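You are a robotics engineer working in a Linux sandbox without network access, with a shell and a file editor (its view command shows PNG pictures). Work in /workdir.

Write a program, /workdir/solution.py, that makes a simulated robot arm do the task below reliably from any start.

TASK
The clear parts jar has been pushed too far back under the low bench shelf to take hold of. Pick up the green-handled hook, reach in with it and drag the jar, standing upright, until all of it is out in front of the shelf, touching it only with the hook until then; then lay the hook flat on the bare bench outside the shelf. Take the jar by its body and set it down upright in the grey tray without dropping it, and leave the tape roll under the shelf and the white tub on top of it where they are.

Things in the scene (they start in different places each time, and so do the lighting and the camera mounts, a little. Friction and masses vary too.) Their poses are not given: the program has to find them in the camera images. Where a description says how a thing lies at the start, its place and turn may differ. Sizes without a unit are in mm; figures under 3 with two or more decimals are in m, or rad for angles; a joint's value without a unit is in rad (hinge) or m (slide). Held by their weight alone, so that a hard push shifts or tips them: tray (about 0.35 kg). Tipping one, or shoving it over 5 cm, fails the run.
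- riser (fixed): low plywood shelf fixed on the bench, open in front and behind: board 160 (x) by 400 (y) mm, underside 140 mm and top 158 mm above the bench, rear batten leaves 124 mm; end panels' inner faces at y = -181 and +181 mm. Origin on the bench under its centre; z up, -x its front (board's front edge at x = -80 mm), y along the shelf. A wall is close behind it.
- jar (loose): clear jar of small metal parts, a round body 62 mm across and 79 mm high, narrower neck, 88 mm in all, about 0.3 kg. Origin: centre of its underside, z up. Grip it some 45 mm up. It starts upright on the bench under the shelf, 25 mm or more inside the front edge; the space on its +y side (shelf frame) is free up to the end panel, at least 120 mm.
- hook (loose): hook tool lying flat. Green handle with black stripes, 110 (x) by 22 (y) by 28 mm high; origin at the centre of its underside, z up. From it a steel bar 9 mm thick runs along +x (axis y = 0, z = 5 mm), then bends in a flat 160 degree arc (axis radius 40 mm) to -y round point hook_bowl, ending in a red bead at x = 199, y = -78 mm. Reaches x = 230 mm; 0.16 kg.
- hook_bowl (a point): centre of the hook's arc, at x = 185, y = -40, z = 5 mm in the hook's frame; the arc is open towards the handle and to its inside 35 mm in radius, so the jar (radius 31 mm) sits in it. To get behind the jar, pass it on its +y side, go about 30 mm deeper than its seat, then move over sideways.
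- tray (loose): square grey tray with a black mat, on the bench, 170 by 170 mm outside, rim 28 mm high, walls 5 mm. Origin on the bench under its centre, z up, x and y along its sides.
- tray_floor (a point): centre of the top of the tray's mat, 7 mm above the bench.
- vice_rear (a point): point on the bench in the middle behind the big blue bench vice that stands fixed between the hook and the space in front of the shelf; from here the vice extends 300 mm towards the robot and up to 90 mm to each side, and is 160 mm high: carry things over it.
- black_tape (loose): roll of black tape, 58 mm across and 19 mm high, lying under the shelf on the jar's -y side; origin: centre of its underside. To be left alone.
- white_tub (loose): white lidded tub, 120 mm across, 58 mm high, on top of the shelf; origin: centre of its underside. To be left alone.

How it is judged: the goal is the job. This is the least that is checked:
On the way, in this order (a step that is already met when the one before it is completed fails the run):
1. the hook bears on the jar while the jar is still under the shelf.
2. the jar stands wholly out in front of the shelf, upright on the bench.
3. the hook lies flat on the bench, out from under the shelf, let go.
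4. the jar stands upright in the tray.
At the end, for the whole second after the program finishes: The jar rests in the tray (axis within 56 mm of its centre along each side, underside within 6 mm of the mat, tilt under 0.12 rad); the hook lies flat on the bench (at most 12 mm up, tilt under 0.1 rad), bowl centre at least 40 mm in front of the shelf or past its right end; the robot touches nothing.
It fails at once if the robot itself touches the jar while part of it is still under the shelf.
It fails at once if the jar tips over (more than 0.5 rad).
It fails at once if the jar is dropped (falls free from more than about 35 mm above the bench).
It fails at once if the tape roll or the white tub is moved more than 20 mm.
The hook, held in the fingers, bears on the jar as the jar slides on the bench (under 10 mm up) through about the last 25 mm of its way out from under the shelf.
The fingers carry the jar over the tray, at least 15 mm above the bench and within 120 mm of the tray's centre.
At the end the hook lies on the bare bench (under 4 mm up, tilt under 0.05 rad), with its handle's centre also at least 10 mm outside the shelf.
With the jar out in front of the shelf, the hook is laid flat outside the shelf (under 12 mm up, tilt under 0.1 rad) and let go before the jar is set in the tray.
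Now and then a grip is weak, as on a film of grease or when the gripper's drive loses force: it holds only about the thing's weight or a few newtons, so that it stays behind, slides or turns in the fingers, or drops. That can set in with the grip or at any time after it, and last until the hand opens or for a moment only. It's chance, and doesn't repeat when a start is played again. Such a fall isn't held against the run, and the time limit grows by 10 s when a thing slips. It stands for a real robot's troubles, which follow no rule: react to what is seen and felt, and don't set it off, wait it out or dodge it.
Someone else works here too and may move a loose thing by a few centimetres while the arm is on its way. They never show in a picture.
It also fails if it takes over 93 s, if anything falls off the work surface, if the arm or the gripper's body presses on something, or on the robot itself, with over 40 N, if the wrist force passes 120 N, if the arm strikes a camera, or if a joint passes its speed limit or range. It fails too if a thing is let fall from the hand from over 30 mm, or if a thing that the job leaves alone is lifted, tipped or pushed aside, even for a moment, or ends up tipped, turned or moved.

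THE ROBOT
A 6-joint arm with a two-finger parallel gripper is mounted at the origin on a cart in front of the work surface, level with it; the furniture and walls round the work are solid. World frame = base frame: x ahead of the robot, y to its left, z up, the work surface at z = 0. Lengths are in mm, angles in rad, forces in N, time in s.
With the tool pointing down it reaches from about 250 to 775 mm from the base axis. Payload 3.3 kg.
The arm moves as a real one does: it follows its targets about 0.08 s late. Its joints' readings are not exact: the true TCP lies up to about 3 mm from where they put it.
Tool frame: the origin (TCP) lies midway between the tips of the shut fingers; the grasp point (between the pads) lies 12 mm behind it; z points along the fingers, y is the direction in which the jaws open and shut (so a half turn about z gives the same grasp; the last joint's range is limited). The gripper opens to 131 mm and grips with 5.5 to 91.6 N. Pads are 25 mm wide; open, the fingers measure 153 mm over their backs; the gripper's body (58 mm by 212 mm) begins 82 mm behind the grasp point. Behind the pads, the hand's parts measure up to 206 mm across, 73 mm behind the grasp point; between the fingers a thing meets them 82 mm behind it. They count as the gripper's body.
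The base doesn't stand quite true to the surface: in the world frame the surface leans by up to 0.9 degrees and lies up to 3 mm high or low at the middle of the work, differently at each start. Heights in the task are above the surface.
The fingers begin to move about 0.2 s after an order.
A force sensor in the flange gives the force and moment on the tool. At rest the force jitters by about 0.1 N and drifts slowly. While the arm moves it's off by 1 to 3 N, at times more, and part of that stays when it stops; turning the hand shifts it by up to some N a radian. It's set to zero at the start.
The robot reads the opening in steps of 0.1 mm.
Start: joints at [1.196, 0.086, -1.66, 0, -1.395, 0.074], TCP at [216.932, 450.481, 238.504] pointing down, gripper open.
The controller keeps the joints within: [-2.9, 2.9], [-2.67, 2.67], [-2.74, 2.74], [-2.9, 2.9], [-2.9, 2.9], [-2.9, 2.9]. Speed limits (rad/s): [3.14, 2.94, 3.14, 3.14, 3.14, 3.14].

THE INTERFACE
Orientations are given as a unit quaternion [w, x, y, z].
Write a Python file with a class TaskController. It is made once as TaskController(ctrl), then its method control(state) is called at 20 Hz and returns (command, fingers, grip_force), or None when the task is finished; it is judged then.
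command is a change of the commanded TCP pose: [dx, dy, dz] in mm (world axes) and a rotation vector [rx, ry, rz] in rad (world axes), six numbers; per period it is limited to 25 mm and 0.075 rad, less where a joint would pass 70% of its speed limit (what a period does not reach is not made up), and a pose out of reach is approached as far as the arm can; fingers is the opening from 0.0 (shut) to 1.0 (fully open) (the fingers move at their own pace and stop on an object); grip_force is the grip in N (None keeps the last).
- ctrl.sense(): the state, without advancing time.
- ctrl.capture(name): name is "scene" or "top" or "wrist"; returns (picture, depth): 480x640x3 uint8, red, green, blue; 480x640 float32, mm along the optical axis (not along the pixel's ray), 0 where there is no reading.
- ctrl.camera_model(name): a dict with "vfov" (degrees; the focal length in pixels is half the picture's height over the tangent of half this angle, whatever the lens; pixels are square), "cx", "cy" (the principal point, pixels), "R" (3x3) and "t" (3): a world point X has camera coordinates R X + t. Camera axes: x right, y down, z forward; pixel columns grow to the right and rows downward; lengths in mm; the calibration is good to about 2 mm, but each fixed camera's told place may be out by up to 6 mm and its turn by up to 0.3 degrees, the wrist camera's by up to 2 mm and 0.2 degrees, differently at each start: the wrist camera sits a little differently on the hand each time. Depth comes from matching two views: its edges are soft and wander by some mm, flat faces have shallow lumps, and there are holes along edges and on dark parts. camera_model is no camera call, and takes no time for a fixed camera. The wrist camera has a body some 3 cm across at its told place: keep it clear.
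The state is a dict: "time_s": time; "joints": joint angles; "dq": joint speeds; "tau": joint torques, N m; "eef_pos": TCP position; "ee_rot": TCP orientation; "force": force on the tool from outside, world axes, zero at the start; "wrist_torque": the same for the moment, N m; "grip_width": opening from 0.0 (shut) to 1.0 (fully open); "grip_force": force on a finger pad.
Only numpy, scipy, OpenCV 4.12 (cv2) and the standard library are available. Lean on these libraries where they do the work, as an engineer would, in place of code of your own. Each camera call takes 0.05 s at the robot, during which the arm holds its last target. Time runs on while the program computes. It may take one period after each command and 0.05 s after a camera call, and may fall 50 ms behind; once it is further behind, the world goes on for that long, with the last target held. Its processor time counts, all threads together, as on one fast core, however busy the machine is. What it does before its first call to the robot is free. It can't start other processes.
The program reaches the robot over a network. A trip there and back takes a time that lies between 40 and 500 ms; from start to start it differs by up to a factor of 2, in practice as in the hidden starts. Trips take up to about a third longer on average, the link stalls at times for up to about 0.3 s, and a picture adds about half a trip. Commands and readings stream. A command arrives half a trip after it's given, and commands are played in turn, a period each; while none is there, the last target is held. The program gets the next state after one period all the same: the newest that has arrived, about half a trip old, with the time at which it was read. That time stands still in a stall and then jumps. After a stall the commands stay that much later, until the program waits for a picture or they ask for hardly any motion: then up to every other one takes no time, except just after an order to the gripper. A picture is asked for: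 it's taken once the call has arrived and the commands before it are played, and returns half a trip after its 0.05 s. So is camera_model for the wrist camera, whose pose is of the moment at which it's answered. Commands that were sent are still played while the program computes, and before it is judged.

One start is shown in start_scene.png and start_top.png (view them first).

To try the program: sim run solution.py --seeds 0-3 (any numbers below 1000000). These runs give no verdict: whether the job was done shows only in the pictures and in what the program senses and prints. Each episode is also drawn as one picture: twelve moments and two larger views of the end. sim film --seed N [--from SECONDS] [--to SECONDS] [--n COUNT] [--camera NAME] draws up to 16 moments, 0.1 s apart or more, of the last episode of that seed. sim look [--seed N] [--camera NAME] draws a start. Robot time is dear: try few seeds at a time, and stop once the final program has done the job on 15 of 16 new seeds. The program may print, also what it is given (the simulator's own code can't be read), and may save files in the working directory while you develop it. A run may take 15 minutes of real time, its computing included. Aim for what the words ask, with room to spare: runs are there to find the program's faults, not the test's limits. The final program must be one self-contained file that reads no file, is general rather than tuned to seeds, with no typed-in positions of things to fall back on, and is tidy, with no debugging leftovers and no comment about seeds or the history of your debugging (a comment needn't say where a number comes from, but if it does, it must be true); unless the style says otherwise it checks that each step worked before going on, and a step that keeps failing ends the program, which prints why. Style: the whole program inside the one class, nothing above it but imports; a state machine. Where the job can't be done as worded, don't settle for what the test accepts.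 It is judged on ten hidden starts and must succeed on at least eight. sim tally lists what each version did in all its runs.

View /workdir/start_scene.png

View /workdir/start_top.png

```bash
cd /workdir; ls -la; sim --help; sim run --help; sim look --help; sim film --help; nproc; python3 -c "import numpy,scipy,cv2;print(numpy.__version__,scipy.__version__,cv2.__version__)"; python3 -c "import matplotlib"
```

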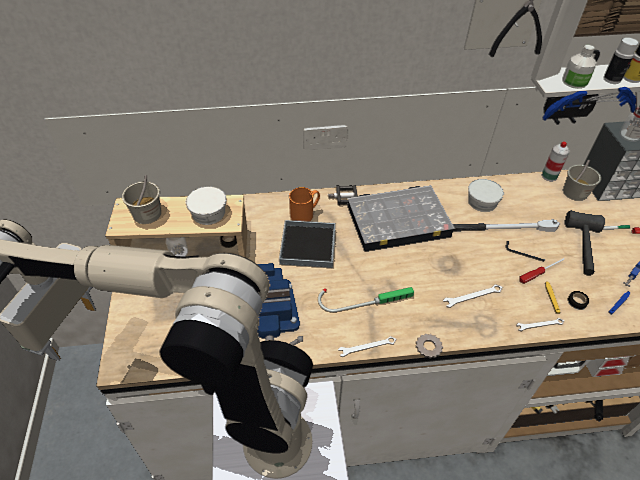

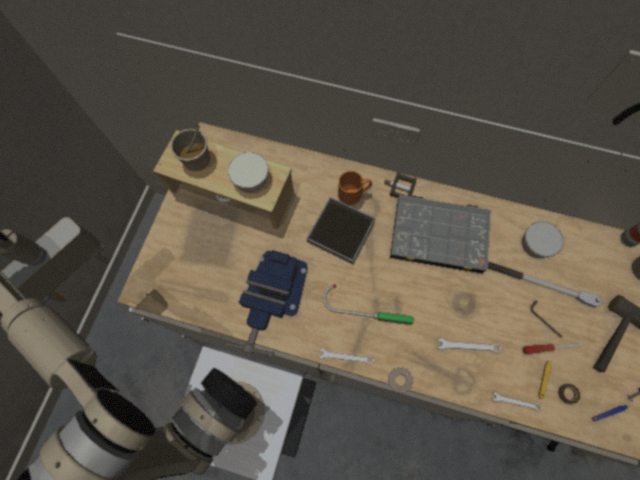

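```text
total 884
drwxr-xr-x  3 agent agent   4096 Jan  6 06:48 .
drwxr-xr-x 23 root  root    4096 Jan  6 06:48 ..
drwxr-xr-x  2 agent agent   4096 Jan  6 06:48 pics
-rw-r--r--  1 agent agent 426910 Jan  1  1970 start_scene.png
-rw-r--r--  1 agent agent 462306 Jan  1  1970 start_top.png
usage: sim [-h] {run,look,film,tally} ...

positional arguments:
  {run,look,film,tally}

options:
  -h, --help            show this help message and exit
usage: sim run [-h] [--seeds SEEDS] [--film] program

positional arguments:
  program

options:
  -h, --help     show this help message and exit
  --seeds SEEDS
  --film
usage: sim look [-h] [--seed SEED] [--camera CAMERA]

options:
  -h, --help       show this help message and exit
  --seed SEED
  --camera CAMERA
usage: sim film [-h] [--seed SEED] [--from START] [--to STOP] [--n N]
                [--camera CAMERA]

options:
  -h, --help       show this help message and exit
  --seed SEED
  --from START
  --to STOP
  --n N
  --camera CAMERA
4
2.3.5 1.16.1 4.12.0
Traceback (most recent call last):
  File "<string>", line 1, in <module>
    import matplotlib
ModuleNotFoundError: No module named 'matplotlib'
```

```bash
cd /workdir; for s in 1 2 3 4; do for c in scene top wrist; do sim look --seed $s --camera $c; done; done; ls pics; sim tally
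```

```text
picture: /workdir/pics/look_1.png
picture: /workdir/pics/look_2.png
picture: /workdir/pics/look_3.png
picture: /workdir/pics/look_4.png
picture: /workdir/pics/look_5.png
picture: /workdir/pics/look_6.png
picture: /workdir/pics/look_7.png
picture: /workdir/pics/look_8.png
picture: /workdir/pics/look_9.png
picture: /workdir/pics/look_10.png
picture: /workdir/pics/look_11.png
picture: /workdir/pics/look_12.png
look_1.png
look_10.png
look_11.png
look_12.png
look_2.png
look_3.png
look_4.png
look_5.png
look_6.png
look_7.png
look_8.png
look_9.png
no runs yet
```

```bash
cd /workdir; python3 -c "
import cv2,numpy as np
im=[cv2.imread(f'pics/look_{i}.png') for i in range(1,13)]
print([i.shape for i in im])
cv2.imwrite('m.png',np.vstack([np.hstack(im[3*k:3*k+3]) for k in range(4)]))"
```

View /workdir/m.png

```text
[(480, 640, 3), (480, 640, 3), (480, 640, 3), (480, 640, 3), (480, 640, 3), (480, 640, 3), (480, 640, 3), (480, 640, 3), (480, 640, 3), (480, 640, 3), (480, 640, 3), (480, 640, 3)]
```

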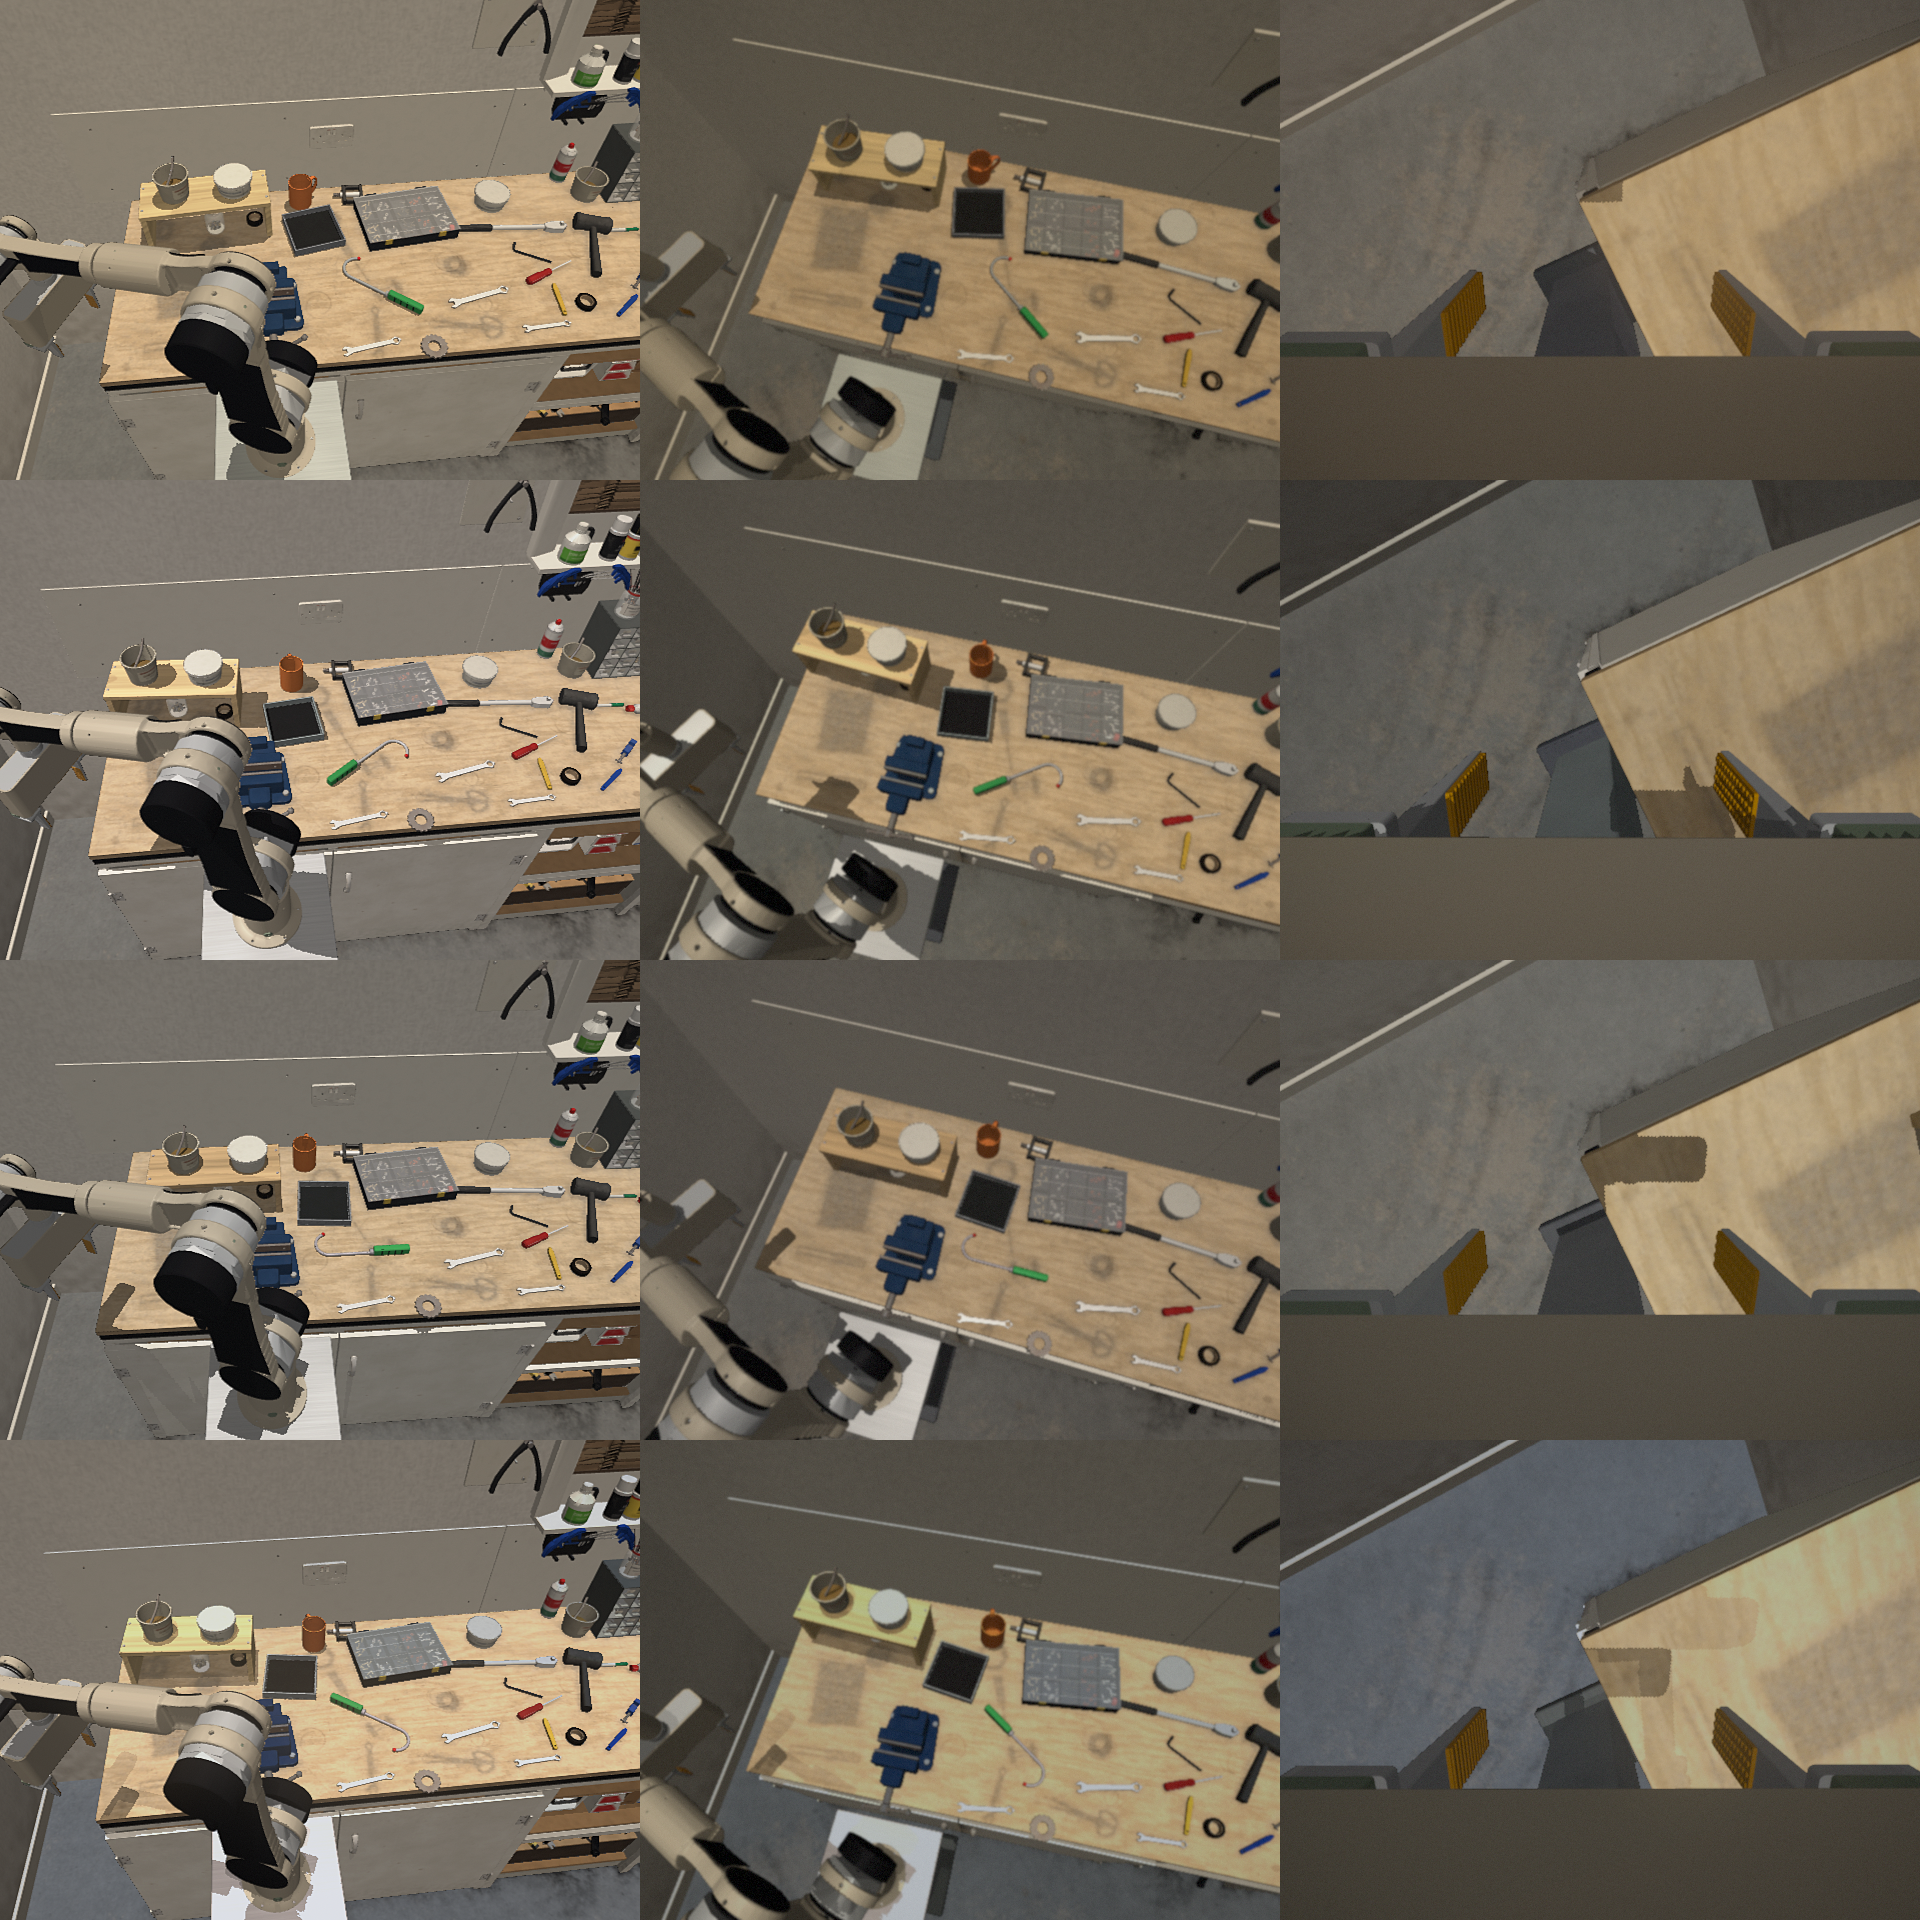

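```bash
cd /workdir; mkdir -p d; cat > probe0.py <<'E'
import numpy as np, pickle, time, os
class TaskController:
    def __init__(s, ctrl):
        s.c=ctrl
    def control(s, st):
        print(st)
        out={'st':st}
        for n in ['scene','top','wrist']:
            out[n]=(*s.c.capture(n), s.c.camera_model(n))
            print(n,out[n][2], s.c.sense()['time_s'])
        k=len(os.listdir('/workdir/d'))
        pickle.dump(out,open(f'/workdir/d/p0_{k}.pkl','wb'))
        return None
E
sim run probe0.py --seeds 1-2; ls d
```

```text
seed 1: ran (1.71 s)
  peaks (forces smoothed over 0.04 s; joint_speed as a share of its limit): {'wrist_N': 0.02, 'joint_speed': 0.0}
  printed:
    {'time_s': 0.0, 'joints': array([ 1.19600909e+00,  8.65017914e-02, -1.66078925e+00,  1.07911480e-04,
           -1.39519918e+00,  7.40077290e-02]), 'dq': array([-5.06367028e-04,  5.63124659e-04, -2.25573293e-03,  3.32590689e-05,
            3.36054419e-03,  2.43426403e-03]), 'tau': array([-2.77807054e-01, -2.22384913e+01,  1.91474167e+01, -1.02177348e+00,
            3.11561479e-02,  6.52098918e-03]), 'eef_pos': array([216.81030539, 450.28408301, 238.07122059]), 'ee_rot': array([ 2.23443845e-04,  8.46728081e-01,  5.32025707e-01, -3.92810466e-04]), 'force': array([0., 0., 0.]), 'wrist_torque': array([0.0102284 , 0.00681854, 0.00385417]), 'grip_force': 0.0, 'grip_width': 0.9998932764140877}
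    scene {'vfov': 48.38197664302173, 'cx': 306.7794561004254, 'cy': 233.36588233990756, 'R': array([[-0.09421037, -0.99554831, -0.00282319],
           [-0.7438958 ,  0.07228013, -0.66437536],
           [ 0.66162183, -0.06049089, -0.74739374]]), 't': array([ -62.095999  ,  513.81391046, 1308.91950693])} 0.0917
    top {'vfov': 57.47025892813227, 'cx': 325.9779789573984, 'cy': 241.0528464815735, 'R': array([[ 0.22632647, -0.97397359, -0.01231953],
           [-0.92153758, -0.21001068, -0.32659455],
           [ 0.31550724,  0.0852699 , -0.94508424]]), 't': array([-252.70628159,  504.17112051, 1249.31496506])} 0.2167
    wrist {'vfov': 69.80117869904761, 'cx': 316.8852242351843, 'cy': 235.10936035687743, 'R': array([[ 9.01274349e-01, -4.33248648e-01,  3.97441837e-04],
           [-4.16254311e-01, -8.65666393e-01,  2.78125951e-01],
           [-1.20153640e-01, -2.50833222e-01, -9.60544532e-01]]), 't': array([  1.91518679, 443.8167967 , 568.59884078])} 0.3833
seed 2: ran (1.82 s)
  peaks (forces smoothed over 0.04 s; joint_speed as a share of its limit): {'wrist_N': 0.02, 'joint_speed': 0.0}
  printed:
    {'time_s': 0.0, 'joints': array([ 1.19602271e+00,  8.65106950e-02, -1.66077644e+00,  1.16944107e-04,
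           -1.39520786e+00,  7.40196516e-02]), 'dq': array([-0.00090694, -0.00114645,  0.00222446,  0.00123816,  0.00105623,
           -0.00225534]), 'tau': array([ 1.30451450e-02, -2.27198614e+01,  2.29722299e+01, -9.85720615e-01,
           -3.19586468e-02, -5.06191226e-03]), 'eef_pos': array([216.80203993, 450.29008356, 238.07228871]), 'ee_rot': array([ 2.21285888e-04,  8.46728047e-01,  5.32025758e-01, -3.97368090e-04]), 'force': array([0., 0., 0.]), 'wrist_torque': array([-0.00015702,  0.00148596,  0.00112055]), 'grip_force': 0.0, 'grip_width': 0.9998932764140877}
    scene {'vfov': 48.38197664302173, 'cx': 306.7794561004254, 'cy': 233.36588233990756, 'R': array([[-0.09784346, -0.99513795, -0.01127463],
           [-0.73803721,  0.08015563, -0.6699822 ],
           [ 0.66762844, -0.05723228, -0.74229154]]), 't': array([ -90.043074  ,  490.54953526, 1323.31152749])} 0.2
    top {'vfov': 57.47025892813227, 'cx': 325.9779789573984, 'cy': 241.0528464815735, 'R': array([[ 0.23300179, -0.97224556, -0.02118317],
           [-0.90934423, -0.21010335, -0.35909561],
           [ 0.34467846,  0.10293271, -0.93306035]]), 't': array([-255.07878731,  517.81847309, 1266.79159522])} 0.325
    wrist {'vfov': 69.80117869904761, 'cx': 316.8852242351843, 'cy': 235.10936035687743, 'R': array([[ 9.01271824e-01, -4.33253896e-01,  4.01437988e-04],
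           [-4.16260665e-01, -8.65664136e-01,  2.78123468e-01],
           [-1.20150565e-01, -2.50831948e-01, -9.60545249e-01]]), 't': array([  1.91009618, 443.82056656, 568.59810585])} 0.5
2 run
p0_0.pkl
p0_1.pkl
```

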